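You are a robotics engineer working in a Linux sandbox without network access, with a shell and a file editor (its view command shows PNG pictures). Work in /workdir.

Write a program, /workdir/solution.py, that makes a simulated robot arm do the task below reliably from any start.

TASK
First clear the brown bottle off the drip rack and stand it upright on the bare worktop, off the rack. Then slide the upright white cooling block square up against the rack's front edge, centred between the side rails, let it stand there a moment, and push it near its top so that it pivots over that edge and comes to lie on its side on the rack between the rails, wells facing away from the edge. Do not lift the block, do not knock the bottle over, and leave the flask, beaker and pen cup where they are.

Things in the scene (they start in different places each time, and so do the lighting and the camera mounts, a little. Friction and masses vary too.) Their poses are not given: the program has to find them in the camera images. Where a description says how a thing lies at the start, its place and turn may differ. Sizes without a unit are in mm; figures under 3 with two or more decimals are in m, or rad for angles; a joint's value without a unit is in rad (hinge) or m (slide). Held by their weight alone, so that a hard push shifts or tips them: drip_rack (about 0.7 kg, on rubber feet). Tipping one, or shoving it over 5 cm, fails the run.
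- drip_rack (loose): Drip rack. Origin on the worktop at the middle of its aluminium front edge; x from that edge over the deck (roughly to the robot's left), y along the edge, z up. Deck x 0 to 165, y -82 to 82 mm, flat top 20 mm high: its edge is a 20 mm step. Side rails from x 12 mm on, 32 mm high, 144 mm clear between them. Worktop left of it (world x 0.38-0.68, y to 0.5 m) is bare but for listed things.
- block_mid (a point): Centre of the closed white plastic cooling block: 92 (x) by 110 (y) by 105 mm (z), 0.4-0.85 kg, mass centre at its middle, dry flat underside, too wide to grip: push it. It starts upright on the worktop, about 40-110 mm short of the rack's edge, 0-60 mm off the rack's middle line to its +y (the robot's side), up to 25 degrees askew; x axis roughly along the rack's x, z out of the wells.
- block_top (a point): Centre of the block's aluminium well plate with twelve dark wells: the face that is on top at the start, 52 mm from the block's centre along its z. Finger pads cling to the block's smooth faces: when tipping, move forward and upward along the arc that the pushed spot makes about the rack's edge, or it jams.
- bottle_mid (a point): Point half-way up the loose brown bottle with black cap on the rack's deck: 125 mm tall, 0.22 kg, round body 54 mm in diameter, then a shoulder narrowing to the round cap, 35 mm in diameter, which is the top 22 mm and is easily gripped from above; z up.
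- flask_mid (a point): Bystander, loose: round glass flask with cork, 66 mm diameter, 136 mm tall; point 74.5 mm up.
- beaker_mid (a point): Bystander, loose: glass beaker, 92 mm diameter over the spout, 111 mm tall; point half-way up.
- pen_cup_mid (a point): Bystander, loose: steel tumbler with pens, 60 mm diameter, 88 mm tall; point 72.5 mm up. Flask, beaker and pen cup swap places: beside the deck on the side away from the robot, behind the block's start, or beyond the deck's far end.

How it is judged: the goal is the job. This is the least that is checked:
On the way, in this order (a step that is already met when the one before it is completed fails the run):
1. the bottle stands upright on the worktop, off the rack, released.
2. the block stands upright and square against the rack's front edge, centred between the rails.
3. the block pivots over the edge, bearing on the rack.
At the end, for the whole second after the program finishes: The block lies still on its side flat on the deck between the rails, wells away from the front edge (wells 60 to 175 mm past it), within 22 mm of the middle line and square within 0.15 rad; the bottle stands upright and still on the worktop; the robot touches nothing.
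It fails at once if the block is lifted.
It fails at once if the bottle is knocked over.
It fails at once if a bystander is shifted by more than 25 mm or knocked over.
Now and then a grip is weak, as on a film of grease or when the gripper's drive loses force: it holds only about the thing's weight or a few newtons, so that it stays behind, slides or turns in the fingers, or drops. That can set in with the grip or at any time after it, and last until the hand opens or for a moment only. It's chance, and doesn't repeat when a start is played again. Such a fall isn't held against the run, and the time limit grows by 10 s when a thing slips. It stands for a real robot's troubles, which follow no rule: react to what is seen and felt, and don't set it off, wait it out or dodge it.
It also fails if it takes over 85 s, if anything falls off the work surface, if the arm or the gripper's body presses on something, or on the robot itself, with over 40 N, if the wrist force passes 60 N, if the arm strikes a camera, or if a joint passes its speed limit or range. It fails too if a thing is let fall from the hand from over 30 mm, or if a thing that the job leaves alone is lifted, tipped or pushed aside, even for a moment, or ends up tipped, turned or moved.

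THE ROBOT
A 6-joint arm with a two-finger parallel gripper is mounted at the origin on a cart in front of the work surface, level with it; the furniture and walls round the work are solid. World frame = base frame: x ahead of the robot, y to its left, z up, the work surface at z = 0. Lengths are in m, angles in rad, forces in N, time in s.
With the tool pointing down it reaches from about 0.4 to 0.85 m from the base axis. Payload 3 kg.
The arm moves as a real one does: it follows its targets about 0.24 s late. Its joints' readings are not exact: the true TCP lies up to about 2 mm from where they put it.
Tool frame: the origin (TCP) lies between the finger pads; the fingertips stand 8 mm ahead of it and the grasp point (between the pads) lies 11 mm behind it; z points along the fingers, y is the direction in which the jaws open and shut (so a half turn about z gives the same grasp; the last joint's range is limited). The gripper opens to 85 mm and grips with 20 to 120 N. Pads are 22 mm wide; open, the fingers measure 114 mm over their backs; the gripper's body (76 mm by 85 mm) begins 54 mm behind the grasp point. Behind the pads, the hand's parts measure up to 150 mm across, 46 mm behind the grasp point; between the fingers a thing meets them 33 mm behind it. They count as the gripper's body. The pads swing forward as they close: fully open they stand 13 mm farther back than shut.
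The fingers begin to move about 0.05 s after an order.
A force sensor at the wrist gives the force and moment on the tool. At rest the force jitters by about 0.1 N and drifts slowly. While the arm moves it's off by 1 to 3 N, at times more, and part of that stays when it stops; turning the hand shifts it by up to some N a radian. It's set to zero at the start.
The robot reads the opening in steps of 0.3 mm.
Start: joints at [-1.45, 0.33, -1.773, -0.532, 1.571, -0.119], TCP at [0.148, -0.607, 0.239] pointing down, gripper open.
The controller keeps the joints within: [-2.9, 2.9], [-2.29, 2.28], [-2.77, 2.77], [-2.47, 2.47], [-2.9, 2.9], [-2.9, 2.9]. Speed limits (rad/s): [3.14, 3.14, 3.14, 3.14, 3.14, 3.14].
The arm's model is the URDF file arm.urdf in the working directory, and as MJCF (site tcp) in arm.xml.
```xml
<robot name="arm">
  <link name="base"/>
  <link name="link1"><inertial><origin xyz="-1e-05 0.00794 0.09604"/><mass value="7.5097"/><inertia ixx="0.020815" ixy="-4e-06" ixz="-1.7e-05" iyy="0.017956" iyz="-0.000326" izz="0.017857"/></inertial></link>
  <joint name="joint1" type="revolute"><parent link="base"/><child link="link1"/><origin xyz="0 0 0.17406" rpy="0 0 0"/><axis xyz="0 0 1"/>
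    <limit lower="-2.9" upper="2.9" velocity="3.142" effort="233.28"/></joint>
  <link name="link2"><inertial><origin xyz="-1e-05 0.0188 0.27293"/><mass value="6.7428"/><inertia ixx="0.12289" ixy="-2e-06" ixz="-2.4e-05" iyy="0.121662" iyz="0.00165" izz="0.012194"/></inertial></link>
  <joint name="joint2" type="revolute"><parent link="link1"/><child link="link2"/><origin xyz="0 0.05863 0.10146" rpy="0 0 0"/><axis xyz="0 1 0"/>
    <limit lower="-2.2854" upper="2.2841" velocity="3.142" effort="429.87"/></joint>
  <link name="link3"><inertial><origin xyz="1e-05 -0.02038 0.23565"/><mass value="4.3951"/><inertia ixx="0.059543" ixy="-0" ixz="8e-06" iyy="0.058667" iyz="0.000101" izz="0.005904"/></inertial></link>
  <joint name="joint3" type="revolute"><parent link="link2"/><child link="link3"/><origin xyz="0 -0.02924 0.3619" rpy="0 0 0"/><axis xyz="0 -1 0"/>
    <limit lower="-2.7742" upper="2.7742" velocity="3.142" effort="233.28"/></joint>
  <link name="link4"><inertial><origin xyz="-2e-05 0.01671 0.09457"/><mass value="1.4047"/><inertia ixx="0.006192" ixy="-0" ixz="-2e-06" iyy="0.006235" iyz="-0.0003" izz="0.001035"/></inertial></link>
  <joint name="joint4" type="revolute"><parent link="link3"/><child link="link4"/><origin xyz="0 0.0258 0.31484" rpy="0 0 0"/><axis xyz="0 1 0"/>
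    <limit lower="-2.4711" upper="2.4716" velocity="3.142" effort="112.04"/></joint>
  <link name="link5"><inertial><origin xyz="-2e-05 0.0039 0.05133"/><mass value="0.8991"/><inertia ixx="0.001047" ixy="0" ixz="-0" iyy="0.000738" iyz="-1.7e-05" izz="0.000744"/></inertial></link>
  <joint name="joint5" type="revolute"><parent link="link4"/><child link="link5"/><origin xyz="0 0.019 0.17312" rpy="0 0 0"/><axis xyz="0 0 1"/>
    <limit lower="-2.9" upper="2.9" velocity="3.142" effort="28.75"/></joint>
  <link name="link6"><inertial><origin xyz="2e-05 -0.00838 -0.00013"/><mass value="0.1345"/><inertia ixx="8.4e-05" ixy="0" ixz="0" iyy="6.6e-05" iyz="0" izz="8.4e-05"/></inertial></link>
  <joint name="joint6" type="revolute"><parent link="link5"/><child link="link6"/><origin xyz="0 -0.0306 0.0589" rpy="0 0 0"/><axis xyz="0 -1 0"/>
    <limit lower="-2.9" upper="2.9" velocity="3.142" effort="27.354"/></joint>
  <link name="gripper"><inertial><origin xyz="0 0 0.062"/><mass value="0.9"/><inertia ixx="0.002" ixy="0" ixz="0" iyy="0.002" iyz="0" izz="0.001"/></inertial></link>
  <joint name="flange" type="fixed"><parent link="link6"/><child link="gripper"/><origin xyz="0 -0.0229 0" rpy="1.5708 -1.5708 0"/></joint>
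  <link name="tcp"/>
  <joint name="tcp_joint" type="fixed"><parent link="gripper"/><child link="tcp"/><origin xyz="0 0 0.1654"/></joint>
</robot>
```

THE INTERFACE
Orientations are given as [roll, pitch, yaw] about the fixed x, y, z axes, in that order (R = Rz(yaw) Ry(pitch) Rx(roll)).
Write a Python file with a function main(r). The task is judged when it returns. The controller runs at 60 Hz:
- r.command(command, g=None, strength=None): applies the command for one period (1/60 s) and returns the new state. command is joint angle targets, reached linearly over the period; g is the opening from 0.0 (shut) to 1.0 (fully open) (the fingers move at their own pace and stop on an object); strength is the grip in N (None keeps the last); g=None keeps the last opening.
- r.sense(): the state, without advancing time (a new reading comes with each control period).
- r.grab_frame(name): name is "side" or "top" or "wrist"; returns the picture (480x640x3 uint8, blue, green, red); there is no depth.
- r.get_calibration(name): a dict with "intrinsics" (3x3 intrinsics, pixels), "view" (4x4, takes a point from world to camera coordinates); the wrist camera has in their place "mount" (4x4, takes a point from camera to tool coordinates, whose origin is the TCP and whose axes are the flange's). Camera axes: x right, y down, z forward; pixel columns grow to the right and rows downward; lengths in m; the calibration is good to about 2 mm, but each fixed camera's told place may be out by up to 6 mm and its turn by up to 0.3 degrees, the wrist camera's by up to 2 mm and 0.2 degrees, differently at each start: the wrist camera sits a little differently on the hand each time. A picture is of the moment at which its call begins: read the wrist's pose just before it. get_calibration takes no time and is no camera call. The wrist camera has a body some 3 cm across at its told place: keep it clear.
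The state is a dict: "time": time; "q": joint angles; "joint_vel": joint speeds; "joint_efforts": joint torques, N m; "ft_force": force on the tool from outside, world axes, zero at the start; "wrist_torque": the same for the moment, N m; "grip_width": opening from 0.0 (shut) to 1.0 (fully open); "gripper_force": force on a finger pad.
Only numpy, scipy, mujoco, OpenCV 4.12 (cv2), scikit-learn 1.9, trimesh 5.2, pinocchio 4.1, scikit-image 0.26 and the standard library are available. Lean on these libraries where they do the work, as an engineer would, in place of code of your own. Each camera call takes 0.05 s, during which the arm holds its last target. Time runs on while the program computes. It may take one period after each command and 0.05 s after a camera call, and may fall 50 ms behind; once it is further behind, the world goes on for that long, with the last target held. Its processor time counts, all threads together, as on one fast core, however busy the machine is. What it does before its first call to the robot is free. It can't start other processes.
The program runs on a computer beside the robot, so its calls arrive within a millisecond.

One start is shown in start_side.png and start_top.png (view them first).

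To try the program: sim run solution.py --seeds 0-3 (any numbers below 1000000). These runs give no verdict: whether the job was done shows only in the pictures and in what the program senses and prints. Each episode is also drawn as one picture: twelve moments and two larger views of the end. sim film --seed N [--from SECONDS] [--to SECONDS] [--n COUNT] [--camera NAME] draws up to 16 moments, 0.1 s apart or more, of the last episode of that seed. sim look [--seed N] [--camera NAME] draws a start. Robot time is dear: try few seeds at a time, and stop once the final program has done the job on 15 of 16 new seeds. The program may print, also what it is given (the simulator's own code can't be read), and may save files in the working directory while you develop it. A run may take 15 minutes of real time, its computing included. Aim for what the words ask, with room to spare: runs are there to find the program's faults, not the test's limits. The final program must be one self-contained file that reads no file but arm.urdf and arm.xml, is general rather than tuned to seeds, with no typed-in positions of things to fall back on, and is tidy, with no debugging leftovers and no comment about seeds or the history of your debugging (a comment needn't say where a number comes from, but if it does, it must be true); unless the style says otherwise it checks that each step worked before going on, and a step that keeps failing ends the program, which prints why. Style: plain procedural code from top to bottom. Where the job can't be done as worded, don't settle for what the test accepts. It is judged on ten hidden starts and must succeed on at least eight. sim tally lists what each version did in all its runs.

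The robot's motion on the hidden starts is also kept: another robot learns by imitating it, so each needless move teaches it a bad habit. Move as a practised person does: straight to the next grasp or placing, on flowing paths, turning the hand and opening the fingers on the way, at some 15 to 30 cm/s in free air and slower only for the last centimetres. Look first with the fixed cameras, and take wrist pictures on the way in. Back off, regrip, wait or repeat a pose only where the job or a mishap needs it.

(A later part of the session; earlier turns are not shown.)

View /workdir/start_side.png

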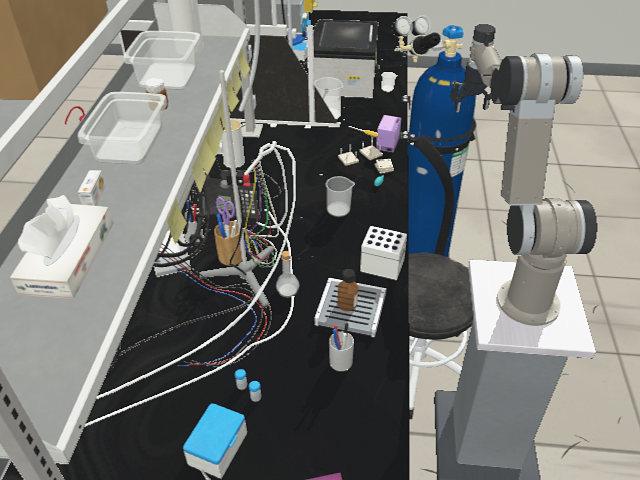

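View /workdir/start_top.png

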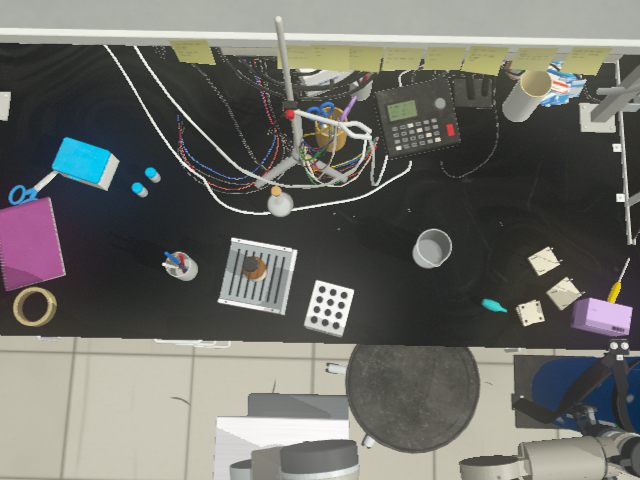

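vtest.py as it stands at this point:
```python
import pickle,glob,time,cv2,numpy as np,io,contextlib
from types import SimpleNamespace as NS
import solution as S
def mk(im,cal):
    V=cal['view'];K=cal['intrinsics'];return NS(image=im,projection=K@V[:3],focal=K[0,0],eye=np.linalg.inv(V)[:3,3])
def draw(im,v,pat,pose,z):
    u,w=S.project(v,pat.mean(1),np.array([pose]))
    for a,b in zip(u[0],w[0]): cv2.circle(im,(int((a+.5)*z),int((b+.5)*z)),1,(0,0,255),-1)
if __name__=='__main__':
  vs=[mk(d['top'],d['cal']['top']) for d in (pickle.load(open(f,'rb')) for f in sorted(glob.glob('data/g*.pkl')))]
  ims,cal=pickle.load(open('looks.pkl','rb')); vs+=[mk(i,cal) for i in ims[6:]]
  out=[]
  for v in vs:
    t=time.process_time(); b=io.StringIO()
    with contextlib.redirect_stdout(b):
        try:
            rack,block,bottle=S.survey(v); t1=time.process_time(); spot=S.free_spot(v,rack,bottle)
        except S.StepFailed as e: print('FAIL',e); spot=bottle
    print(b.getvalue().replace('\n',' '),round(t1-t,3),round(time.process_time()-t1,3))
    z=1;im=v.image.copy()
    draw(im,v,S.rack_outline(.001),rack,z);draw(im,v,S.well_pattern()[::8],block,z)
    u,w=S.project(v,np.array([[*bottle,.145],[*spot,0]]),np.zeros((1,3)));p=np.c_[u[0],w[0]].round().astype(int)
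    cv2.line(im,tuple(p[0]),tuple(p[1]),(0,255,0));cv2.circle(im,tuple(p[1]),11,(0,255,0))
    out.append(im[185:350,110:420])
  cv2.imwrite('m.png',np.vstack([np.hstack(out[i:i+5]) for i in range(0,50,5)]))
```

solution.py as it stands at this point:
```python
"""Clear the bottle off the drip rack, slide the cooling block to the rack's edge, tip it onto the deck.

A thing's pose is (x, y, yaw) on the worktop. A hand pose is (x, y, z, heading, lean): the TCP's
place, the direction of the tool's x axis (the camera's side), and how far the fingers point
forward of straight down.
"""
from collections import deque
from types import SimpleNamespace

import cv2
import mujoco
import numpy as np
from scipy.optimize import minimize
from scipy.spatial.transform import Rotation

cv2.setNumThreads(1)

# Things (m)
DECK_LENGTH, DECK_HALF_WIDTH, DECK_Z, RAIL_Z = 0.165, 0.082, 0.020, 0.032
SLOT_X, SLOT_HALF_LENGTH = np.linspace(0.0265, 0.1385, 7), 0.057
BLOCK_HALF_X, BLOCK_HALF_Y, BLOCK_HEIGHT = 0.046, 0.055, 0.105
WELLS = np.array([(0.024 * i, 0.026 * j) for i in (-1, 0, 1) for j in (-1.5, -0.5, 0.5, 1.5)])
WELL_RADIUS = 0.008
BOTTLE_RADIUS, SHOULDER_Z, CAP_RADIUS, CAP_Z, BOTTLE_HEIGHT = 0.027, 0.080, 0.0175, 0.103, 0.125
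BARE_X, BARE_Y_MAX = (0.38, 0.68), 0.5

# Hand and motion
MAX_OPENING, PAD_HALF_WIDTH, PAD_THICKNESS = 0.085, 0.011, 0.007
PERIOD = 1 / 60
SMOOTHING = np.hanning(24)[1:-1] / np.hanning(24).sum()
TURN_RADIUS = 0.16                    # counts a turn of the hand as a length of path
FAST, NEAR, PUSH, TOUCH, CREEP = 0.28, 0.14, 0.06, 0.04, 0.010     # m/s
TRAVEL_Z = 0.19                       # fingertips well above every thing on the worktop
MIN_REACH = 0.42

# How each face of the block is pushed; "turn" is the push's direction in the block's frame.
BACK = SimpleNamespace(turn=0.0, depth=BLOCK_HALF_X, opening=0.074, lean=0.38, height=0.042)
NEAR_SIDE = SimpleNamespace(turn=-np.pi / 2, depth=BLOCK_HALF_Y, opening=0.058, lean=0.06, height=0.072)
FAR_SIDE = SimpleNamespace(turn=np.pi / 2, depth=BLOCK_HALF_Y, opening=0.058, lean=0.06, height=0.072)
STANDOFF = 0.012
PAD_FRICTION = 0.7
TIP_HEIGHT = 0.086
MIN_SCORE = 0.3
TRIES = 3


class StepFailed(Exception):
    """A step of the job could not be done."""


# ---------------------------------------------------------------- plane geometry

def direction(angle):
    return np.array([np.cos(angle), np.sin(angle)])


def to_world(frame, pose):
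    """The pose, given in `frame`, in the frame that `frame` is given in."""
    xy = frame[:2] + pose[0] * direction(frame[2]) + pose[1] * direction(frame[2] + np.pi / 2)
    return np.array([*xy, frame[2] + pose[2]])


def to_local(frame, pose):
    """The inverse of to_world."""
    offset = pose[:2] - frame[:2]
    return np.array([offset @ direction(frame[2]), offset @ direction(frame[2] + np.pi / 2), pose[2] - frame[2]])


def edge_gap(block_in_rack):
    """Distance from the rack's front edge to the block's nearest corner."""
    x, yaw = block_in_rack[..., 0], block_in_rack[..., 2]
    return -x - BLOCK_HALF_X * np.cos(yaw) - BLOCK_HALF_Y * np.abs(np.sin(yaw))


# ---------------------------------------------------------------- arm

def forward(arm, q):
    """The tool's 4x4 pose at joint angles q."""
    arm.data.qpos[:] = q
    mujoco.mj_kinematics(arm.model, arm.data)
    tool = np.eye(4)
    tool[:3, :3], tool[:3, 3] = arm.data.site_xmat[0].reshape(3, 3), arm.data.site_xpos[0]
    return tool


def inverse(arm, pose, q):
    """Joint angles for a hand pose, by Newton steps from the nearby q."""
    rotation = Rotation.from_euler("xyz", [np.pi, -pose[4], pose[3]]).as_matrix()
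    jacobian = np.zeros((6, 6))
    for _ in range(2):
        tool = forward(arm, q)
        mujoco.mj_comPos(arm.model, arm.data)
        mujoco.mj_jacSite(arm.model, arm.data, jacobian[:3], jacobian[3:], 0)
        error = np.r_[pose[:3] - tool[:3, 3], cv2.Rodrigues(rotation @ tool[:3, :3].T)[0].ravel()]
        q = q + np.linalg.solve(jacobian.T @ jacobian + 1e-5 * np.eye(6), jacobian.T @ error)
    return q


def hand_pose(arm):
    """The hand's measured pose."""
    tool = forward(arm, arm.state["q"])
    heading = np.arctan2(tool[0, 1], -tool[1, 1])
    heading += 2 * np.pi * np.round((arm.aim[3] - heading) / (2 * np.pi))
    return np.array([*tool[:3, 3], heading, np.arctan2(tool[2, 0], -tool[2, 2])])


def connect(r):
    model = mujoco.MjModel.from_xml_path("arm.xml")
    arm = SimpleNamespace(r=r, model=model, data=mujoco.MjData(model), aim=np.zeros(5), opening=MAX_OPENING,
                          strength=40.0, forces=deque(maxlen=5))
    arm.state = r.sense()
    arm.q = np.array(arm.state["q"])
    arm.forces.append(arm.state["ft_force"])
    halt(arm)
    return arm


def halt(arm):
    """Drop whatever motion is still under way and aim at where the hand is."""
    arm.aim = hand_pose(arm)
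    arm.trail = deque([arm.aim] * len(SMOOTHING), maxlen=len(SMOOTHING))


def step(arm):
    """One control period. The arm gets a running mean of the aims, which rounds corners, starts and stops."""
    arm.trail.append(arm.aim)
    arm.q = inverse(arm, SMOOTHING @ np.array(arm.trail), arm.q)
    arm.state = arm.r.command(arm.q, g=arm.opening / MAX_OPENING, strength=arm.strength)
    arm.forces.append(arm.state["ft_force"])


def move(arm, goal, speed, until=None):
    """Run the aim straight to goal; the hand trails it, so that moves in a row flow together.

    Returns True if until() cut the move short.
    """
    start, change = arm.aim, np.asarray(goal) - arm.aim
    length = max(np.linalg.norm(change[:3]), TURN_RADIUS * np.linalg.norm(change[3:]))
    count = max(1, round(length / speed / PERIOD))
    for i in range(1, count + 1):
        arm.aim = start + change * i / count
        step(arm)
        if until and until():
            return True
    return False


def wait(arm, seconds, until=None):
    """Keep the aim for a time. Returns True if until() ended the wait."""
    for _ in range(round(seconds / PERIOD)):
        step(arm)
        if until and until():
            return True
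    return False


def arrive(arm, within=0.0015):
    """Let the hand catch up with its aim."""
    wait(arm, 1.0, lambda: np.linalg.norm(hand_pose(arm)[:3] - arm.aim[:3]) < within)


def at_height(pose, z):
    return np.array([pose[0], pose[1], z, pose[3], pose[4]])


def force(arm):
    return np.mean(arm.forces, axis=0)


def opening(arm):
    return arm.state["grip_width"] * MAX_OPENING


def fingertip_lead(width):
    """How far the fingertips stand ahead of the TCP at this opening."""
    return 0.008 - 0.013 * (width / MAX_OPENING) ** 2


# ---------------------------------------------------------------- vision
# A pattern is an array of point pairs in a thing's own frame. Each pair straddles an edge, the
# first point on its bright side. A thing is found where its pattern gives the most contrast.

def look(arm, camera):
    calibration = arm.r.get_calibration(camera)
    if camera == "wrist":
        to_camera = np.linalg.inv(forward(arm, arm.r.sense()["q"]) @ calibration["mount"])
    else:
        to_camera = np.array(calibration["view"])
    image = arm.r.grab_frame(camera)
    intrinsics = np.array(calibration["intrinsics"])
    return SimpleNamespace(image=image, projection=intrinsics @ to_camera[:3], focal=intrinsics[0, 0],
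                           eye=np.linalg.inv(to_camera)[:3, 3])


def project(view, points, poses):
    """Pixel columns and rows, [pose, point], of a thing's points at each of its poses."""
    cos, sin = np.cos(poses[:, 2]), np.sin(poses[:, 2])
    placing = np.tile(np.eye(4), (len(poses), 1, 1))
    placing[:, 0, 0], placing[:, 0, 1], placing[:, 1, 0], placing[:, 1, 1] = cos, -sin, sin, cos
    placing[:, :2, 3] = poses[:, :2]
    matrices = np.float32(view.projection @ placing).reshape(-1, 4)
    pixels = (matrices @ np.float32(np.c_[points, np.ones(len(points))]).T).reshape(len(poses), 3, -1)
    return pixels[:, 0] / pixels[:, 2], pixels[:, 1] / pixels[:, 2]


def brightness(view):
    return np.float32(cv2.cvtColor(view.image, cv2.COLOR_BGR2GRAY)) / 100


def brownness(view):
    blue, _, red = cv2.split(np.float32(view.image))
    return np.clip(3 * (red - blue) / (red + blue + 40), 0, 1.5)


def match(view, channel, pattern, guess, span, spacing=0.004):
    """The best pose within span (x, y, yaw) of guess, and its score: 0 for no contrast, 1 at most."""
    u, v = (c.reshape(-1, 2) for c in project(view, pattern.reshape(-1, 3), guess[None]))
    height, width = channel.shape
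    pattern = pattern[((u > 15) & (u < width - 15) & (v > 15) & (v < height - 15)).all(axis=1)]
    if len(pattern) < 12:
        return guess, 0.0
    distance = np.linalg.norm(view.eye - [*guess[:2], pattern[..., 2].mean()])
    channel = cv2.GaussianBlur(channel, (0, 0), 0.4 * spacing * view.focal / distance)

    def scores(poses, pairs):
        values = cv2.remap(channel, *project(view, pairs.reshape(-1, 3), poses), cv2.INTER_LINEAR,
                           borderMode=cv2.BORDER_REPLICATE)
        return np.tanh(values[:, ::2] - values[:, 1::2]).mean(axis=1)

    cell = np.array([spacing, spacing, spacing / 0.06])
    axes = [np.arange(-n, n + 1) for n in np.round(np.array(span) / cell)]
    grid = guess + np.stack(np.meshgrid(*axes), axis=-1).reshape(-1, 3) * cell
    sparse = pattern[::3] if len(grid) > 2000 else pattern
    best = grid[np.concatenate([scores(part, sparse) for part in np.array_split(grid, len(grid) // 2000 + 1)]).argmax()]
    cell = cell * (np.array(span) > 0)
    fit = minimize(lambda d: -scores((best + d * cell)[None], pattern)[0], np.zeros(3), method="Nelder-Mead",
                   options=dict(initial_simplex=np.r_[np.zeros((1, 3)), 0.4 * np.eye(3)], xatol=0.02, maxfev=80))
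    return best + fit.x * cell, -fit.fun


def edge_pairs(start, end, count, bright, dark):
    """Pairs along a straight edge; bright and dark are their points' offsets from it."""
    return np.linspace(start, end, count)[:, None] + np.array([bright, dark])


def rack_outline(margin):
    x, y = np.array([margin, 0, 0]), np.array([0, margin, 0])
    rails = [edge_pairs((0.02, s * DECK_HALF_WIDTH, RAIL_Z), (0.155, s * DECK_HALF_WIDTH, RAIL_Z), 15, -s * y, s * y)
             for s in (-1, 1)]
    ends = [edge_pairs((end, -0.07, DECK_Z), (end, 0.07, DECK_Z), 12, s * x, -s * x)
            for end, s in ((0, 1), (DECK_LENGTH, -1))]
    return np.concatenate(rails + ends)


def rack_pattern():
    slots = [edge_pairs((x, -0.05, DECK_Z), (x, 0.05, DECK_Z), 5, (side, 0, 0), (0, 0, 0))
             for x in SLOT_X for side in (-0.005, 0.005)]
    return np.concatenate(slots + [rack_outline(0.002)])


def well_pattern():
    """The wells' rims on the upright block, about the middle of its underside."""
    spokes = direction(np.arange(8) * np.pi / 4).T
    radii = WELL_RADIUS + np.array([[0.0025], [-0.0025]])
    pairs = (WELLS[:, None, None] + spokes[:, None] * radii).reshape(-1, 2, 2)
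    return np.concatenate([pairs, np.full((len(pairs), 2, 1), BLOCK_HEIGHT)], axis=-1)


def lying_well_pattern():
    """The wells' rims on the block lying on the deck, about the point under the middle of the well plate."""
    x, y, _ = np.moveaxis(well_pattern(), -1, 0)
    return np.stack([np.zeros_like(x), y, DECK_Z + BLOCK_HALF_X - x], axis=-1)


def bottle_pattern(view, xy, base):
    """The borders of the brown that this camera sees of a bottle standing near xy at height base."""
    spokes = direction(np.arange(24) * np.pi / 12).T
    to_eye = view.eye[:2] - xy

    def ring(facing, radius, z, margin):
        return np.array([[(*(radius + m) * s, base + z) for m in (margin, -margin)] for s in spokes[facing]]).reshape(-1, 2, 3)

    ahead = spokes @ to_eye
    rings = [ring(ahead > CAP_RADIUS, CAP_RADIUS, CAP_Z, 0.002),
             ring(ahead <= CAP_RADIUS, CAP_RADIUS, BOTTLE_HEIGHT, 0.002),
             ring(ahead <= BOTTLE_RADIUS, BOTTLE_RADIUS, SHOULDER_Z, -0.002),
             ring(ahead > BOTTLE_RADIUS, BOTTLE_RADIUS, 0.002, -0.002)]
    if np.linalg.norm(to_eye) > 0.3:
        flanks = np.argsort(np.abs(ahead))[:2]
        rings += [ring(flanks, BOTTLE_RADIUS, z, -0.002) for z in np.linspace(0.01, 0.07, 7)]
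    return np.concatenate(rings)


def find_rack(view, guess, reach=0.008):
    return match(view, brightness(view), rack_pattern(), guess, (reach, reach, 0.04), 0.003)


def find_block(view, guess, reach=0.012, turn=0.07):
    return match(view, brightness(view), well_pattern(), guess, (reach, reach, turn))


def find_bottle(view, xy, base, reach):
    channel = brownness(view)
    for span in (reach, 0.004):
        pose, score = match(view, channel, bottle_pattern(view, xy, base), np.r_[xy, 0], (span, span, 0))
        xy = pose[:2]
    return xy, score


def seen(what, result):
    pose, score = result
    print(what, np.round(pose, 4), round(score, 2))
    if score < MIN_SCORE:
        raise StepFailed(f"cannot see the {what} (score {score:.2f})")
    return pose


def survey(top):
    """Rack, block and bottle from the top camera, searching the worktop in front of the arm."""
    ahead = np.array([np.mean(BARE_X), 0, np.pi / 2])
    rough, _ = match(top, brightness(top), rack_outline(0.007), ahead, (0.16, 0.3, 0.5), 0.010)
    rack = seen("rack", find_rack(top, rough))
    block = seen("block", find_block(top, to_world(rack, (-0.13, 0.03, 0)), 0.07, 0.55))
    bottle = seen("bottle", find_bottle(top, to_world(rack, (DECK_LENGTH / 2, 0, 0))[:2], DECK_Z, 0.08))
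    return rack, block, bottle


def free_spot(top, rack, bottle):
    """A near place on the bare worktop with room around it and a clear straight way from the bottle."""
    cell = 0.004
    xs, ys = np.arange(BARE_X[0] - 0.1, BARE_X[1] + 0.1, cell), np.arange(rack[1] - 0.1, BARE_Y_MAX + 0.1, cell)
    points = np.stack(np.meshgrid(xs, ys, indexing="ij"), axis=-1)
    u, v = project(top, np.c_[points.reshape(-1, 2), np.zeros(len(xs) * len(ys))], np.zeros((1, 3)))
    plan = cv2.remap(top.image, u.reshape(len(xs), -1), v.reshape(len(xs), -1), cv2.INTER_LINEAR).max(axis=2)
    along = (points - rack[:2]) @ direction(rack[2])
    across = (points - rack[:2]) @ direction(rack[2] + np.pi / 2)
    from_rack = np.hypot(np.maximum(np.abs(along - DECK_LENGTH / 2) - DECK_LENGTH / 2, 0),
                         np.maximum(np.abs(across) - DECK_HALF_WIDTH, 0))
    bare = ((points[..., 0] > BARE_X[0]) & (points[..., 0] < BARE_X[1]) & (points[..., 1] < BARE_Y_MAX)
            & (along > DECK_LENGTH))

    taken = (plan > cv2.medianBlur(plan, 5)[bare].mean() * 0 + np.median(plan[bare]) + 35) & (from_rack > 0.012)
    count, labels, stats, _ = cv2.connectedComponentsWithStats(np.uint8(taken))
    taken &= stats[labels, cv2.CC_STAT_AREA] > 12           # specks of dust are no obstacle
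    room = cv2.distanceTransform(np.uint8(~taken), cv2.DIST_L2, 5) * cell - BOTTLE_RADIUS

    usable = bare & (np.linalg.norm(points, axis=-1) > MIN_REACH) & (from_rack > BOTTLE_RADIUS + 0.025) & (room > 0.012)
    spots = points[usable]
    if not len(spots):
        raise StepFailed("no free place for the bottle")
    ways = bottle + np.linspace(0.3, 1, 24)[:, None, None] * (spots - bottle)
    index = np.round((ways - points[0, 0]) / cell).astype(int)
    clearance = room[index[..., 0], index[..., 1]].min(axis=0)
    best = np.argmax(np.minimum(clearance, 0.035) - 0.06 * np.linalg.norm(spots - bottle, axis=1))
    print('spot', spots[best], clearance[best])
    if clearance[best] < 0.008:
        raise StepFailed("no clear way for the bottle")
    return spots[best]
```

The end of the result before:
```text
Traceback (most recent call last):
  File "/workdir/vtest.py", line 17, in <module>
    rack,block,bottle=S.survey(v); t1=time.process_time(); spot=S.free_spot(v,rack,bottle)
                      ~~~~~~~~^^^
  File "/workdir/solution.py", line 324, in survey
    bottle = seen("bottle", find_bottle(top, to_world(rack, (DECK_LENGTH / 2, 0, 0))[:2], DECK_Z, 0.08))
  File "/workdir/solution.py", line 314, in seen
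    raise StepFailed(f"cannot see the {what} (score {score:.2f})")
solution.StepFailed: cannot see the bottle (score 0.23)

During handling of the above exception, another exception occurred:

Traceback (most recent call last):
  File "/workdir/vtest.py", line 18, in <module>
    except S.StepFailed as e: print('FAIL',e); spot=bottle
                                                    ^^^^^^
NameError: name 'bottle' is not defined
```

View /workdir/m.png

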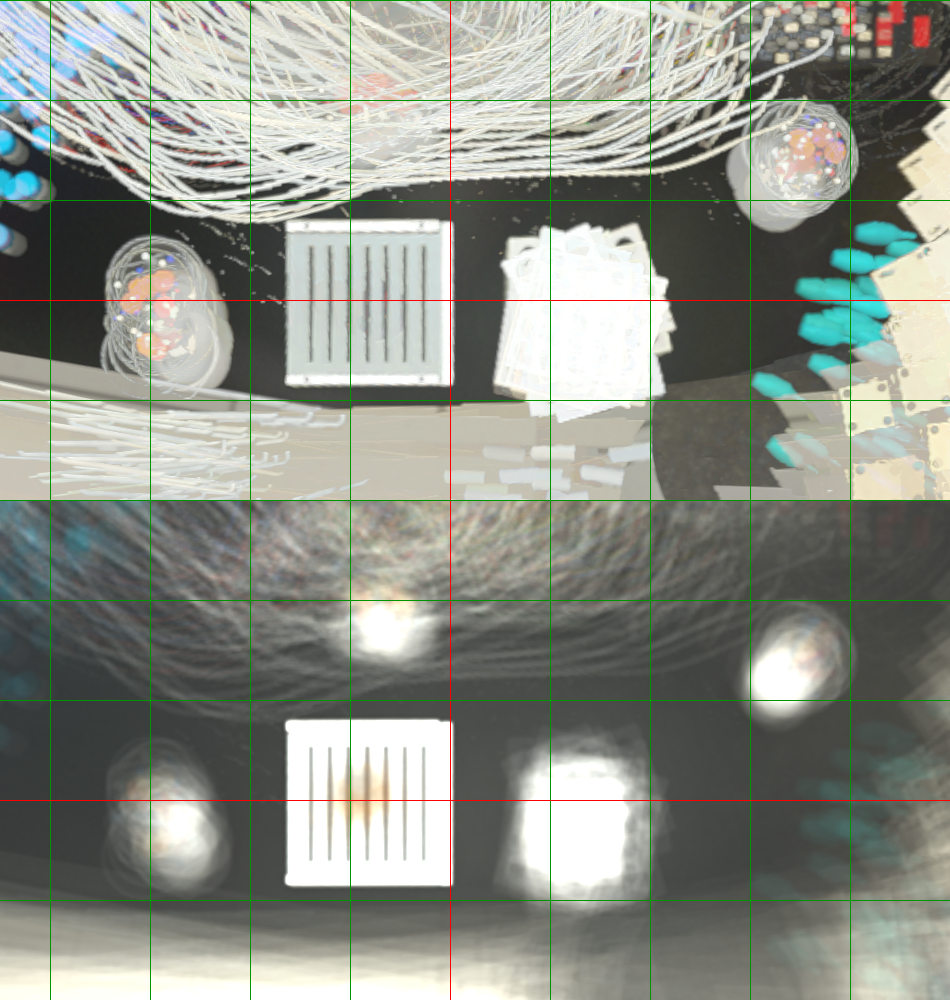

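```bash
cd /workdir; sed -i 's/^MIN_SCORE = .*/MIN_SCORE = 0.05/; s/cv2.medianBlur(plan, 5)\[bare\].mean() \* 0 + //' solution.py; python vtest.py
```

View /workdir/m.png

```text
rack [ 0.4944 -0.101   1.4576] 0.6 block [ 0.4457 -0.1949  1.3104] 0.64 bottle [0.5112 0.004 ] 0.23 spot [0.456      0.12299748] 0.03615039  0.135 0.03
rack [ 0.5198 -0.0334  1.7799] 0.63 block [ 0.5241 -0.1735  1.7022] 0.68 bottle [0.4688 0.052 ] 0.32 spot [0.544      0.19455954] 0.03692559  0.144 0.017
rack [ 0.4825 -0.0744  1.5712] 0.61 block [ 0.4576 -0.2266  1.2838] 0.66 bottle [0.4539 0.0401] 0.38 spot [0.528      0.14558531] 0.035375193  0.174 0.017
rack [0.5331 0.0022 1.3815] 0.64 block [ 0.454  -0.125   1.6535] 0.71 bottle [0.555  0.1061] 0.37 spot [0.504      0.23024063] 0.03692559  0.155 0.016
rack [0.4579 0.0031 1.5824] 0.62 block [ 0.4522 -0.1418  1.2332] 0.68 bottle [0.4467 0.1159] 0.35 spot [0.524      0.22307453] 0.037787594  0.145 0.016
rack [ 0.5152 -0.0319  1.6724] 0.62 block [ 0.4733 -0.1519  2.0351] 0.69 bottle [0.5148 0.0285] 0.31 spot [0.532      0.18811989] 0.03851319  0.158 0.016
rack [0.5199 0.0141 1.7634] 0.62 block [ 0.5239 -0.127   1.6917] 0.72 bottle [0.5352 0.1067] 0.35 spot [0.612      0.22206948] 0.04011319  0.156 0.016
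rack [0.4698 0.0101 1.2905] 0.69 block [ 0.4148 -0.0994  1.0136] 0.71 bottle [0.4719 0.069 ] 0.34 spot [0.548      0.21406768] 0.03692559  0.145 0.016
rack [ 0.5252 -0.0336  1.2967] 0.6 block [ 0.4505 -0.1402  0.9181] 0.72 bottle [0.5627 0.0378] 0.31 spot [0.44       0.16244528] 0.077  0.158 0.029
rack [ 0.5165 -0.1373  1.6834] 0.63 block [ 0.5306 -0.2811  1.4209] 0.76 bottle [ 0.5258 -0.0664] 0.41 spot [0.56       0.08674693] 0.03851319  0.157 0.019
rack [ 0.4878 -0.053   1.6913] 0.59 block [ 0.4735 -0.182   1.5864] 0.64 bottle [0.4798 0.0284] 0.3 spot [0.516      0.17103018] 0.035375193  0.172 0.017
rack [ 0.542  -0.0495  1.7128] 0.62 block [ 0.53   -0.1718  1.8993] 0.72 bottle [0.5271 0.0349] 0.36 spot [0.536      0.17054847] 0.03615039  0.158 0.017
rack [ 0.5375 -0.0071  1.2752] 0.53 block [ 0.4938 -0.1209  1.135 ] 0.59 bottle [0.5319 0.0833] 0.25 spot [0.456      0.19293382] 0.07853798  0.158 0.016
rack [ 0.4574 -0.051   1.4276] 0.64 block [ 0.4422 -0.1703  1.7355] 0.71 bottle [0.4752 0.0283] 0.38 spot [0.544      0.15704629] 0.03692559  0.173 0.016
rack [ 0.4673 -0.1032  1.4425] 0.59 block [ 0.4263 -0.2453  1.5425] 0.72 bottle [ 0.5016 -0.048 ] 0.34 spot [0.584      0.10081535] 0.040199988  0.158 0.017
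rack [ 0.5244 -0.0139  1.2829] 0.63 block [ 0.4671 -0.0995  1.3522] 0.75 bottle [0.5762 0.0593] 0.36 spot [0.444      0.18606478] 0.07698758  0.143 0.017
rack [0.5255 0.0063 1.2787] 0.56 block [ 0.4453 -0.1136  1.3132] 0.72 bottle [0.5186 0.0864] 0.22 spot [0.444      0.20629462] 0.085  0.146 0.016
rack [ 0.4308 -0.0694  1.5319] 0.58 block [ 0.4208 -0.2039  1.9477] 0.71 bottle [0.4457 0.0014] 0.57 spot [0.484      0.14662192] 0.03615039  0.158 0.017
rack [ 0.5322 -0.0436  1.6722] 0.56 block [ 0.5053 -0.193   1.7169] 0.69 bottle [0.5451 0.0366] 0.23 spot [0.56       0.18042193] 0.035375193  0.153 0.018
rack [ 0.5037 -0.1684  1.6091] 0.68 block [ 0.4485 -0.2995  1.899 ] 0.7 bottle [ 0.5075 -0.0737] 0.43 spot [0.584      0.05158852] 0.03692559  0.148 0.028
rack [ 0.5181 -0.0503  1.309 ] 0.59 block [ 0.439  -0.1515  1.0634] 0.76 bottle [0.5374 0.0167] 0.36 spot [0.428      0.14574969] 0.06815039  0.157 0.029
rack [0.4592 0.029  1.7457] 0.61 block [ 0.4632 -0.0944  1.5937] 0.67 bottle [0.449  0.1159] 0.4 spot [0.492      0.25702807] 0.03692559  0.145 0.016
rack [ 0.4394 -0.0325  1.4463] 0.56 block [ 0.41   -0.1891  1.6961] 0.7 bottle [0.4538 0.0427] 0.36 spot [0.592      0.13548319] 0.039362796  0.143 0.016
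rack [ 0.5277 -0.0636  1.6356] 0.56 block [ 0.5038 -0.1729  1.3494] 0.69 bottle [0.545  0.0294] 0.25 spot [0.544      0.15641107] 0.03692559  0.144 0.029
rack [ 0.5213 -0.093   1.4257] 0.65 block [ 0.4603 -0.1861  1.1636] 0.73 bottle [0.5127 0.0086] 0.35 spot [0.58       0.11899704] 0.035375193  0.144 0.017
rack [ 0.4981 -0.0664  1.2553] 0.59 block [ 0.4342 -0.1731  1.3362] 0.72 bottle [0.5235 0.0394] 0.37 spot [0.424      0.13756008] 0.065000005  0.144 0.017
rack [ 0.5383 -0.1004  1.3906] 0.61 block [ 0.5109 -0.2476  1.2869] 0.76 bottle [ 0.5386 -0.0334] 0.4 spot [0.436      0.08759873] 0.077  0.143 0.02
rack [ 0.4687 -0.0845  1.5717] 0.59 block [ 0.4181 -0.1955  1.231 ] 0.73 bottle [ 0.4771 -0.0457] 0.38 spot [0.528     0.1355286] 0.03692559  0.13 0.017
rack [ 0.4795 -0.1038  1.5016] 0.6 block [ 0.4722 -0.2211  1.2259] 0.63 bottle [ 0.4693 -0.0481] 0.46 spot [0.552      0.11215716] 0.03615039  0.157 0.017
rack [ 0.4992 -0.0786  1.4236] 0.68 block [ 0.4248 -0.1847  1.5582] 0.71 bottle [0.5021 0.0337] 0.38 spot [0.552      0.13336129] 0.035375193  0.144 0.018
rack [ 0.4671 -0.0913  1.3881] 0.68 block [ 0.4232 -0.2061  1.4183] 0.76 bottle [0.4792 0.0219] 0.35 spot [0.444      0.13674779] 0.03851319  0.147 0.029
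rack [ 0.4613 -0.1271  1.4602] 0.59 block [ 0.4199 -0.2444  1.369 ] 0.67 bottle [ 0.4726 -0.0491] 0.34 spot [0.528     0.0849434] 0.037787594  0.146 0.03
rack [ 0.5155 -0.134   1.7689] 0.6 block [ 0.5451 -0.2833  2.1133] 0.71 bottle [ 0.4975 -0.0286] 0.28 spot [0.58       0.09396548] 0.04097519  0.146 0.029
rack [ 0.4961 -0.1241  1.4599] 0.59 block [ 0.4564 -0.2378  1.7807] 0.7 bottle [ 0.5289 -0.0474] 0.31 spot [0.556      0.08789865] 0.041750386  0.145 0.03
rack [ 0.5357 -0.0708  1.4468] 0.66 block [ 0.4989 -0.178   1.2409] 0.74 bottle [0.5392 0.0141] 0.37 spot [0.596      0.14116523] 0.03451319  0.145 0.029
rack [ 0.4898 -0.1126  1.5884] 0.64 block [ 0.4919 -0.2136  1.5826] 0.72 bottle [ 0.4983 -0.0633] 0.28 spot [0.544     0.1074359] 0.037787594  0.145 0.03
rack [ 0.4849 -0.1063  1.419 ] 0.65 block [ 0.4195 -0.2189  1.177 ] 0.7 bottle [ 0.5086 -0.0161] 0.35 spot [0.588      0.09772421] 0.039337993  0.145 0.017
rack [ 0.4627 -0.0417  1.4682] 0.55 block [ 0.4348 -0.1651  1.2545] 0.69 bottle [0.4769 0.0528] 0.29 spot [0.544      0.17025867] 0.037787594  0.146 0.017
rack [ 0.5104 -0.0587  1.723 ] 0.61 block [ 0.4891 -0.213   1.3622] 0.69 bottle [0.4974 0.0508] 0.36 spot [0.528      0.16530839] 0.03851319  0.157 0.017
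rack [ 0.539  -0.0418  1.6239] 0.56 block [ 0.4918 -0.1961  1.8751] 0.64 bottle [0.5418 0.0214] 0.2 spot [0.592      0.18222595] 0.035375193  0.143 0.017
rack [ 0.4874 -0.0719  1.7106] 0.64 block [ 0.49   -0.1949  1.5081] 0.69 bottle [0.4656 0.0201] 0.46 spot [0.484      0.14809257] 0.03851319  0.145 0.029
rack [ 0.5016 -0.1117  1.7775] 0.6 block [ 0.4826 -0.2668  1.6371] 0.72 bottle [ 0.4979 -0.0247] 0.43 spot [0.496   0.11232] 0.037725598  0.13 0.03
rack [ 0.4753 -0.0124  1.6617] 0.61 block [ 0.4501 -0.1636  1.6877] 0.77 bottle [0.4733 0.0801] 0.4 spot [0.5        0.21157738] 0.03692559  0.159 0.016
rack [ 0.5107 -0.0143  1.7414] 0.63 block [ 0.4743 -0.1432  1.9267] 0.68 bottle [0.5188 0.0423] 0.39 spot [0.608      0.18965255] 0.04011319  0.144 0.016
rack [ 0.5121 -0.1297  1.4323] 0.64 block [ 0.4497 -0.2683  1.4336] 0.75 bottle [ 0.5248 -0.0043] 0.33 spot [0.468      0.09833265] 0.03692559  0.143 0.03
rack [ 0.5235 -0.0292  1.626 ] 0.6 block [ 0.4794 -0.1506  1.6542] 0.73 bottle [0.5387 0.0767] 0.34 spot [0.576      0.19479044] 0.03615039  0.146 0.028
rack [0.4462 0.0379 1.5844] 0.57 block [ 0.449  -0.081   2.0103] 0.7 bottle [0.4549 0.1073] 0.24 spot [0.5        0.25789231] 0.037787594  0.147 0.014
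Traceback (most recent call last):
  File "/workdir/vtest.py", line 25, in <module>
    cv2.imwrite('m.png',np.vstack([np.hstack(out[i:i+5]) for i in range(0,50,5)]))
                        ~~~~~~~~~^^^^^^^^^^^^^^^^^^^^^^^^^^^^^^^^^^^^^^^^^^^^^^^^
ValueError: all the input array dimensions except for the concatenation axis must match exactly, but along dimension 1, the array at index 0 has size 1550 and the array at index 9 has size 620
```

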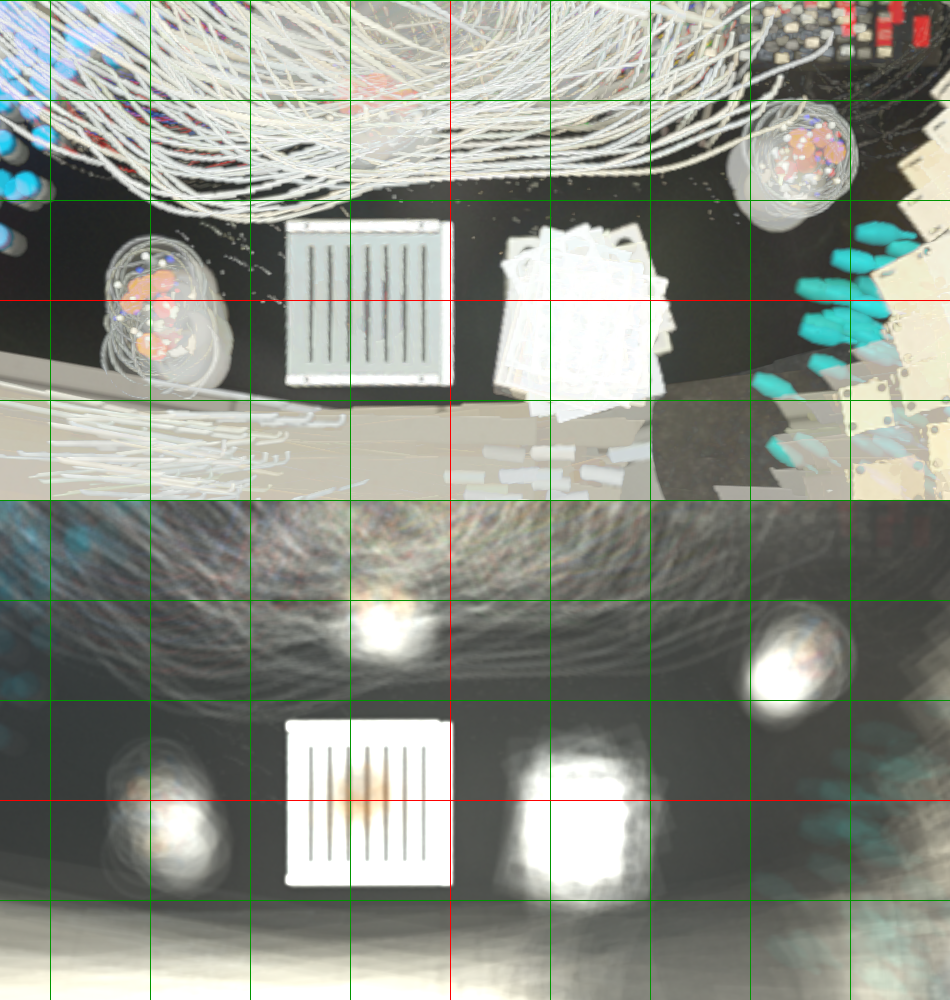

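```bash
cd /workdir; sed -i 's/range(0,50,5)/range(0,45,5)/' vtest.py; cat >> solution.py <<'E'


# ---------------------------------------------------------------- bottle

def grip_bottle(arm, bottle, base, heading):
    """Come down over the cap, corrected by a wrist picture on the way, and close on it."""
    arm.opening = 0.068
    grip_z = base + CAP_Z + 0.001 + fingertip_lead(2 * CAP_RADIUS)
    move(arm, [*bottle, base + BOTTLE_HEIGHT + 0.065, heading, 0], FAST)
    move(arm, at_height(arm.aim, base + BOTTLE_HEIGHT + 0.025), NEAR)
    bottle = seen("bottle", find_bottle(look(arm, "wrist"), bottle, base, 0.02))
    move(arm, [*bottle, base + BOTTLE_HEIGHT + 0.005, heading, 0], NEAR)
    move(arm, at_height(arm.aim, grip_z), NEAR)
    arrive(arm, 0.004)
    arm.opening = 0.0
    wait(arm, 1.0, lambda: arm.state["gripper_force"] > 0.6 * arm.strength or opening(arm) < CAP_RADIUS)
    return bottle


def carry_bottle(arm, base, spot):
    """Carry the gripped bottle just over the rails and set it down at spot. False if it left the fingers."""
    def lost():
        return opening(arm) < 2 * CAP_RADIUS - 0.008

    table_z = arm.aim[2] - base
    over_rails = at_height(arm.aim, table_z + RAIL_Z + 0.012)
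    above_spot = np.r_[spot, over_rails[2:]]
    if move(arm, over_rails, 0.08, lost) or wait(arm, 0.1, lost) or move(arm, above_spot, 0.18, lost):
        return False
    move(arm, at_height(above_spot, table_z + 0.008), 0.09, lost)
    weight = force(arm)[2]

    def landed():
        return force(arm)[2] > weight + 4

    if move(arm, at_height(above_spot, table_z - 0.001), 0.025, landed) or wait(arm, 0.6, landed):
        halt(arm)
    return not lost()


def clear_bottle(arm, rack, bottle, spot):
    grip_bottle(arm, bottle, DECK_Z, rack[2])
    mark(arm, 'gripped')
    held = carry_bottle(arm, DECK_Z, spot)
    mark(arm, f'placed {held}')
    arm.opening = 0.062
    wait(arm, 0.6, lambda: opening(arm) > 0.045)
    move(arm, at_height(arm.aim, TRAVEL_Z), NEAR)
    seen("bottle", find_bottle(look(arm, "side"), spot, 0.0, 0.03))


# ---------------------------------------------------------------- block

def fingers_at(frame, forward_of, height, face):
    """The hand pose that puts the fingertips' leading edges at a point on the x axis of frame."""
    lead, cos, sin = fingertip_lead(face.opening), np.cos(face.lean), np.sin(face.lean)
    x, y, heading = to_world(frame, (forward_of - PAD_HALF_WIDTH * cos - lead * sin, 0, 0))
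    return np.array([x, y, height - PAD_HALF_WIDTH * sin + lead * cos, heading, face.lean])


def pushing_pose(block, face, standoff=0.0):
    return fingers_at(block + (0, 0, face.turn), -face.depth - standoff, face.height, face)


def push_strain(paths, face):
    """How near each path [..., step, (x, y, yaw)] comes to making the block slip on the fingers; 1 is the limit.

    The worktop's friction at the block's four corners must be met by a force that lies within the
    pads' friction cone and passes between the two fingertips.
    """
    change = np.diff(paths, axis=-2)
    heading = paths[..., :-1, 2] + change[..., 2] / 2 + face.turn
    shift = (change[..., 0] + 1j * change[..., 1]) * np.exp(-1j * heading)
    corners = np.array([1 + 1j, 1 - 1j, -1 + 1j, -1 - 1j])
    corners = corners.real * face.depth + 1j * corners.imag * (BLOCK_HALF_X + BLOCK_HALF_Y - face.depth)
    load = 1 + 0.35 * face.height / face.depth * np.sign(corners.real)       # the push weights the far corners
    sliding = shift[..., None] + 1j * change[..., 2:] * corners
    friction = load * sliding / (np.abs(sliding) + 1e-9)
    total = friction.sum(axis=-1)
    moment = ((corners + face.depth).conj() * friction).imag.sum(axis=-1)
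    press = np.maximum(total.real, 1e-6)
    return np.maximum(np.abs(total.imag) / PAD_FRICTION, np.abs(moment) / (face.opening / 2)).__truediv__(press).max(axis=-1)


def plan_back_push(start):
    """The easiest curve, in the rack's frame, from start to just short of the edge, centred and square."""
    goal = np.array([-BLOCK_HALF_X - 0.003, 0, 0])
    bends = np.stack(np.meshgrid(0, np.linspace(-0.02, 0.02, 17), np.linspace(-0.2, 0.2, 17)), axis=-1).reshape(-1, 1, 3)
    t = np.linspace(0, 1, 13)[:, None]
    paths = start + t * (goal - start) + 4 * t * (1 - t) * bends
    strain = push_strain(paths, BACK) + 10 * (edge_gap(paths).min(axis=1) < 0.002)
    best = np.argmin(strain + 0.5 * np.abs(bends[:, 0, 2]))
    return paths[best], strain[best]


def plan_side_push(start):
    """The face and path, in the rack's frame, that bring the block to the middle line and square it on the way."""
    aim_y = -0.02 * max(start[2], 0)
    face = NEAR_SIDE if start[1] > aim_y else FAR_SIDE
    length = abs(start[1] - aim_y)
    yaw = start[2] - np.clip(start[2], -7 * length, 7 * length)
    yaws = np.linspace(start[2], yaw, 9)
    steps = direction((yaws[1:] + yaws[:-1]) / 2 + face.turn).T * length / 8
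    path = np.c_[start[:2] + np.r_[np.zeros((1, 2)), np.cumsum(steps, axis=0)], yaws]
    return face, path


def mark(arm, text):
    print(f"{arm.state['time']:.2f}", text, hand_pose(arm).round(4), force(arm).round(1))


def slip(arm, rack, face):
    hand = hand_pose(arm)
    expected = to_world(hand[[0, 1, 3]], -to_local(np.zeros(3), np.zeros(3)) + 0)
    ahead = -pushing_pose(np.array([0, 0, -face.turn]), face)[0]
    expected = to_world(hand[[0, 1, 3]], (ahead, 0, -face.turn))
    block, score = find_block(look(arm, "wrist"), expected, 0.010, 0.14)
    print('   slip', to_local(expected, block).round(4), round(score, 2), 'block', to_local(rack, block).round(4), force(arm).round(1))


def slide_block(arm, rack, block):
    start = to_local(rack, block)
    path, strain = plan_back_push(start)
    face = BACK if strain < 1.15 else plan_side_push(start)[0]
    print('start', start.round(3), 'strain', strain)
    arm.opening = face.opening
    move(arm, at_height(pushing_pose(block, face, STANDOFF + 0.015), 0.165), FAST)
    view = look(arm, "wrist")
    block = seen("block", find_block(view, block, 0.016))
    rack = seen("rack", find_rack(view, to_world(block, to_local(start, np.zeros(3)))))
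    start = to_local(rack, block)
    print('start', start.round(4))
    if face is not BACK:
        face, path = plan_side_push(start)
        print('side', path[-1].round(3), push_strain(path, face))
        move(arm, pushing_pose(block, face, STANDOFF), NEAR)
        for i, pose in enumerate(path):
            move(arm, pushing_pose(to_world(rack, pose), face), PUSH)
        arrive(arm)
        slip(arm, rack, face)
        return
    path, strain = plan_back_push(start)
    move(arm, pushing_pose(block, BACK, STANDOFF), NEAR)
    for i, pose in enumerate(path):
        move(arm, pushing_pose(to_world(rack, pose), BACK), PUSH)
        if i in (6, 9, 12):
            slip(arm, rack, BACK)
    seated = to_world(rack, (-BLOCK_HALF_X, 0, 0))
    wait(arm, 0.1)
    sliding = force(arm)[:2] @ direction(rack[2])
    mark(arm, 'creep')

    def blocked():
        return force(arm)[:2] @ direction(rack[2]) < sliding - 3

    hit = move(arm, pushing_pose(seated, BACK, -0.003), CREEP, blocked) or wait(arm, 0.5, blocked)
    halt(arm)
    mark(arm, f'seated {hit}')
    slip(arm, rack, BACK)
    tip_block(arm, rack)


def tip_block(arm, rack):
    def on_arc(angle):
        up = TIP_HEIGHT - DECK_Z / np.cos(min(angle, 0.6))
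        back = 2 * BLOCK_HALF_X
        return fingers_at(rack, up * np.sin(angle) - back * np.cos(angle),
                          DECK_Z + up * np.cos(angle) + back * np.sin(angle), BACK)

    move(arm, fingers_at(rack, -2 * BLOCK_HALF_X - 0.008, BACK.height, BACK), TOUCH)
    move(arm, fingers_at(rack, -2 * BLOCK_HALF_X - 0.008, TIP_HEIGHT, BACK), 0.1)
    wait(arm, 0.2)
    slip(arm, rack, BACK)
    mark(arm, 'tip')
    move(arm, on_arc(0), TOUCH)
    for angle in np.linspace(0, 1.25, 21)[1:]:
        move(arm, on_arc(angle), PUSH)
    mark(arm, 'tipped')
    move(arm, at_height(fingers_at(rack, -0.02, 0, BACK), TRAVEL_Z), NEAR)
    arrive(arm, 0.003)
    view = look(arm, "side")
    wells = seen("lying", match(view, brightness(view), lying_well_pattern(), to_world(rack, (0.085, 0, 0)), (0.04, 0.03, 0.2)))
    print(to_local(seen("rack", find_rack(view, rack, 0.015)), wells).round(4))


def main(r):
    arm = connect(r)
    try:
        top = look(arm, "top")
        rack, block, bottle = survey(top)
        spot = free_spot(top, rack, bottle)
        mark(arm, 'surveyed')
        move(arm, [*block[:2], arm.aim[2], rack[2] - 0.7, 0], FAST)
        clear_bottle(arm, rack, bottle, spot)
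        slide_block(arm, rack, block)
    except StepFailed as failure:
        print("Stopped:", failure)
E
cat > tail.py <<'E'


_main = main
def main(r):
    import pickle, zlib, traceback
    log = dict(states=[], cmds=[], frames=[], cal={n: r.get_calibration(n) for n in ('top', 'side', 'wrist')})
    class W:
        def sense(s): return r.sense()
        def get_calibration(s, n): return log['cal'][n]
        def grab_frame(s, n):
            st = r.sense(); im = r.grab_frame(n); log['frames'].append((n, st, im)); return im
        def command(s, q, g=None, strength=None):
            st = r.command(q, g=g, strength=strength); log['states'].append(st); log['cmds'].append(np.r_[q, g]); return st
    try: _main(W())
    except Exception: print(traceback.format_exc())
    for n in ('top', 'side', 'wrist'): W().grab_frame(n)
    k = zlib.crc32(np.array(log['cal']['top']['view']).tobytes())
    print('log', k)
    pickle.dump(log, open(f'/workdir/data/L{k}.pkl', 'wb'))
E
cat > dev.sh <<'E'
cat solution.py tail.py > dev.py; sim run dev.py --seeds $1
E
cat > plot.py <<'E'
import pickle,sys,numpy as np,cv2,mujoco
from types import SimpleNamespace as NS
import solution as S
m=mujoco.MjModel.from_xml_path('arm.xml');arm=NS(model=m,data=mujoco.MjData(m))
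def load(k): return pickle.load(open(f'data/L{k}.pkl','rb'))
def view(L,i):
    n,st,im=L['frames'][i];c=L['cal'][n];K=c['intrinsics']
    V=np.linalg.inv(S.forward(arm,st['q'])@c['mount']) if n=='wrist' else c['view']
    return NS(image=im,projection=K@V[:3],focal=K[0,0],eye=np.linalg.inv(V)[:3,3])
if __name__=='__main__':
    L=load(sys.argv[1]);st=L['states'];t=np.array([s['time'] for s in st])
    P=np.array([S.forward(arm,s['q'])[:3,3] for s in st]);F=np.array([s['ft_force'] for s in st])
    C=np.array([S.forward(arm,c[:6])[:3,3] for c in L['cmds']])
    v=np.linalg.norm(np.gradient(P,t,axis=0),axis=1)
    rows=[('F xyz',F),('speed',v[:,None]),('z meas/cmd',np.c_[P[:,2],C[:,2]]),('y',np.c_[P[:,1],C[:,1]]),('grip mm,N',np.array([[s['grip_width']*85,s['gripper_force']] for s in st])),('q3,q6,q2',np.array([s['q'][[2,5,1]] for s in st]))]
    t0,t1=(float(sys.argv[2]),float(sys.argv[3])) if len(sys.argv)>2 else (0,t[-1]); k=(t>=t0)&(t<=t1)
    out=[]
    for name,Y in rows:
        H=330 if name[0]=='F' else 170
        im=np.full((H,1500,3),255,'u1');lo,hi=Y[k].min(),Y[k].max()+1e-9
        X=lambda a:(a-t0)/(t1-t0)*1440+55
        for s in np.arange(np.ceil(t0),t1): cv2.line(im,(int(X(s)),0),(int(X(s)),H),(220,220,220));cv2.putText(im,str(int(s)),(int(X(s)),H-3),0,.4,(0,0,0))
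        for y in np.linspace(lo,hi,6): yy=int(H-12-(y-lo)/(hi-lo)*(H-24));cv2.line(im,(55,yy),(1500,yy),(230,230,230));cv2.putText(im,'%.3g'%y,(0,yy+4),0,.4,(0,0,0))
        for j in range(Y.shape[1]): cv2.polylines(im,[np.int32(np.c_[X(t[k]),H-12-(Y[k,j]-lo)/(hi-lo)*(H-24)])],False,[(0,0,255),(0,150,0),(255,0,0)][j])
        cv2.putText(im,name,(70,12),0,.5,(0,0,0));out.append(im)
    cv2.imwrite('p.png',np.vstack(out))
    fr=[f[2].copy() for f in L['frames']]
    for f,im in zip(L['frames'],fr): cv2.putText(im,'%.2f'%f[1]['time'],(5,25),0,.9,(0,0,255),2)
    fr=[cv2.resize(f,(480,360),interpolation=cv2.INTER_AREA) for f in fr]; fr+=[fr[0]*0]*(-len(fr)%4)
    cv2.imwrite('f.png',np.vstack([np.hstack(fr[i:i+4]) for i in range(0,len(fr),4)]))
E
python -c "
import solution as S,numpy as np,time
for st in [(-.097,.039,-8.6),(-.137,.024,-3.9),(-.151,.026,-16),(-.139,.054,15.5),(-.144,.009,-20),(-.113,.056,20.6),(-.119,.023,-15.5),(-.121,.045,-22),(-.117,0,24),(-.117,.052,1.7),(-.1,.048,-15),(-.12,.029,3.5),(-.116,0,-17)]:
    s=np.array([st[0],st[1],np.radians(st[2])]);t=time.time();p,k=S.plan_back_push(s);t=time.time()-t
    f,q=S.plan_side_push(s)
    print(st,k.round(2),p[6].round(3),round(t,4),'side',q[-1].round(3),S.push_strain(q,f).round(2),S.plan_back_push(q[-1])[1].round(2))
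"; sh dev.sh 1
```

```text
(-0.097, 0.039, -8.6) 1.02 [-0.073  0.017 -0.075] 0.0012 side [-0.1  0.   0. ] 0.62 0.0
(-0.137, 0.024, -3.9) 0.35 [-0.093  0.012 -0.059] 0.0006 side [-0.138  0.     0.   ] 0.44 0.0
(-0.151, 0.026, -16) 0.14 [-0.1    0.01  -0.165] 0.0006 side [-0.156  0.    -0.097] 1.25 0.14
(-0.139, 0.054, 15.5) 1.55 [-0.094  0.037  0.035] 0.0005 side [-0.131 -0.005  0.   ] 0.74 0.09
(-0.144, 0.009, -20) 0.46 [-0.096 -0.001 -0.15 ] 0.0006 side [-0.147  0.    -0.286] 1.25 0.47
(-0.113, 0.056, 20.6) 2.47 [-0.081  0.038  0.08 ] 0.0006 side [-0.102 -0.006  0.   ] 0.96 0.18
(-0.119, 0.023, -15.5) 0.19 [-0.084  0.009 -0.135] 0.0006 side [-0.123  0.    -0.11 ] 1.25 0.21
(-0.121, 0.045, -22) 0.45 [-0.085  0.017 -0.192] 0.0006 side [-0.131  0.001 -0.069] 1.25 0.15
(-0.117, 0, 24) 0.95 [-0.083  0.005  0.184] 0.0006 side [-0.114 -0.008  0.36 ] 1.25 0.63
(-0.117, 0.052, 1.7) 1.37 [-0.083  0.026  0.015] 0.0005 side [-0.116 -0.001  0.   ] 0.09 0.01
(-0.1, 0.048, -15) 0.94 [-0.075  0.022 -0.156] 0.0006 side [-0.106  0.001  0.   ] 0.92 0.02
(-0.12, 0.029, 3.5) 0.84 [-0.084  0.017  0.006] 0.0005 side [-0.119 -0.001  0.   ] 0.31 0.03
(-0.116, 0, -17) 0.63 [-0.082 -0.002 -0.148] 0.0005 side [-0.116  0.    -0.297] 0.0 0.63
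seed 1: ran (19.57 s)
  peaks (forces smoothed over 0.04 s; joint_speed as a share of its limit): {'wrist_N': 21.69, 'joint_speed': 0.22}
  printed:
    rack [0.5199 0.0141 1.7634] 0.62
    block [ 0.5239 -0.127   1.6917] 0.72
    bottle [0.5352 0.1067] 0.35
    spot [0.612      0.22206948] 0.04011319
    0.00 surveyed [ 1.484e-01 -6.069e-01  2.387e-01 -1.331e+00 -1.200e-03] [0. 0. 0.]
    bottle [0.5384 0.0991] 0.25
    4.60 gripped [ 5.387e-01  9.950e-02  1.304e-01  1.764e+00 -1.000e-04] [0.2 1.1 2.1]
    7.17 placed True [6.1270e-01 2.2220e-01 1.1000e-01 1.7634e+00 1.0000e-04] [-0.7  0.3  2.4]
    bottle [0.611  0.2178] 0.31
    start [-0.139  0.023 -0.072] strain 0.31784024621036544
    block [ 0.5268 -0.1356  1.703 ] 0.62
    rack [0.5241 0.0064 1.774 ] 0.68
    start [-0.1396  0.026  -0.071 ]
       slip [-0.0016  0.0024  0.0026] 0.68 block [-0.12    0.0226 -0.0687] [ 0.  -7.6  5.3]
       slip [-0.0015  0.0031  0.0023] 0.68 block [-0.0961  0.0177 -0.0572] [-0.6 -6.7  5.6]
       slip [-0.0015  0.0031  0.0025] 0.68 block [-0.0735  0.0113 -0.0327] [-0.6 -6.7  3.7]
    12.53 creep [ 0.5412 -0.1126  0.0319  1.7496  0.382 ] [-1.3 -5.9  4.9]
    13.35 seated True [ 0.543  -0.0932  0.0321  1.7736  0.3817] [ 1.7 -9.2  2. ]
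       slip [-0.0016  0.003   0.001 ] 0.68 block [-0.0474  0.0046  0.0006] [ 1.7 -9.2  2. ]
       slip [ 0.0052  0.004  -0.0006] 0.7 block [-0.046   0.0043  0.001 ] [-0.3  0.   1.2]
    14.27 tip [ 0.5454 -0.0981  0.0585  1.7756  0.3823] [-0.3  0.   1.2]
    16.80 tipped [0.5242 0.0029 0.124  1.7737 0.3812] [-1.3 -0.1  1.6]
    lying [0.503  0.0733 1.7858] 0.53
    rack [0.5232 0.0062 1.7698] 0.46
    [0.0698 0.0066 0.0161]
    log 4068406958
seed 1 drawn, picture: /workdir/pics/film_11_1.png
1 run
```

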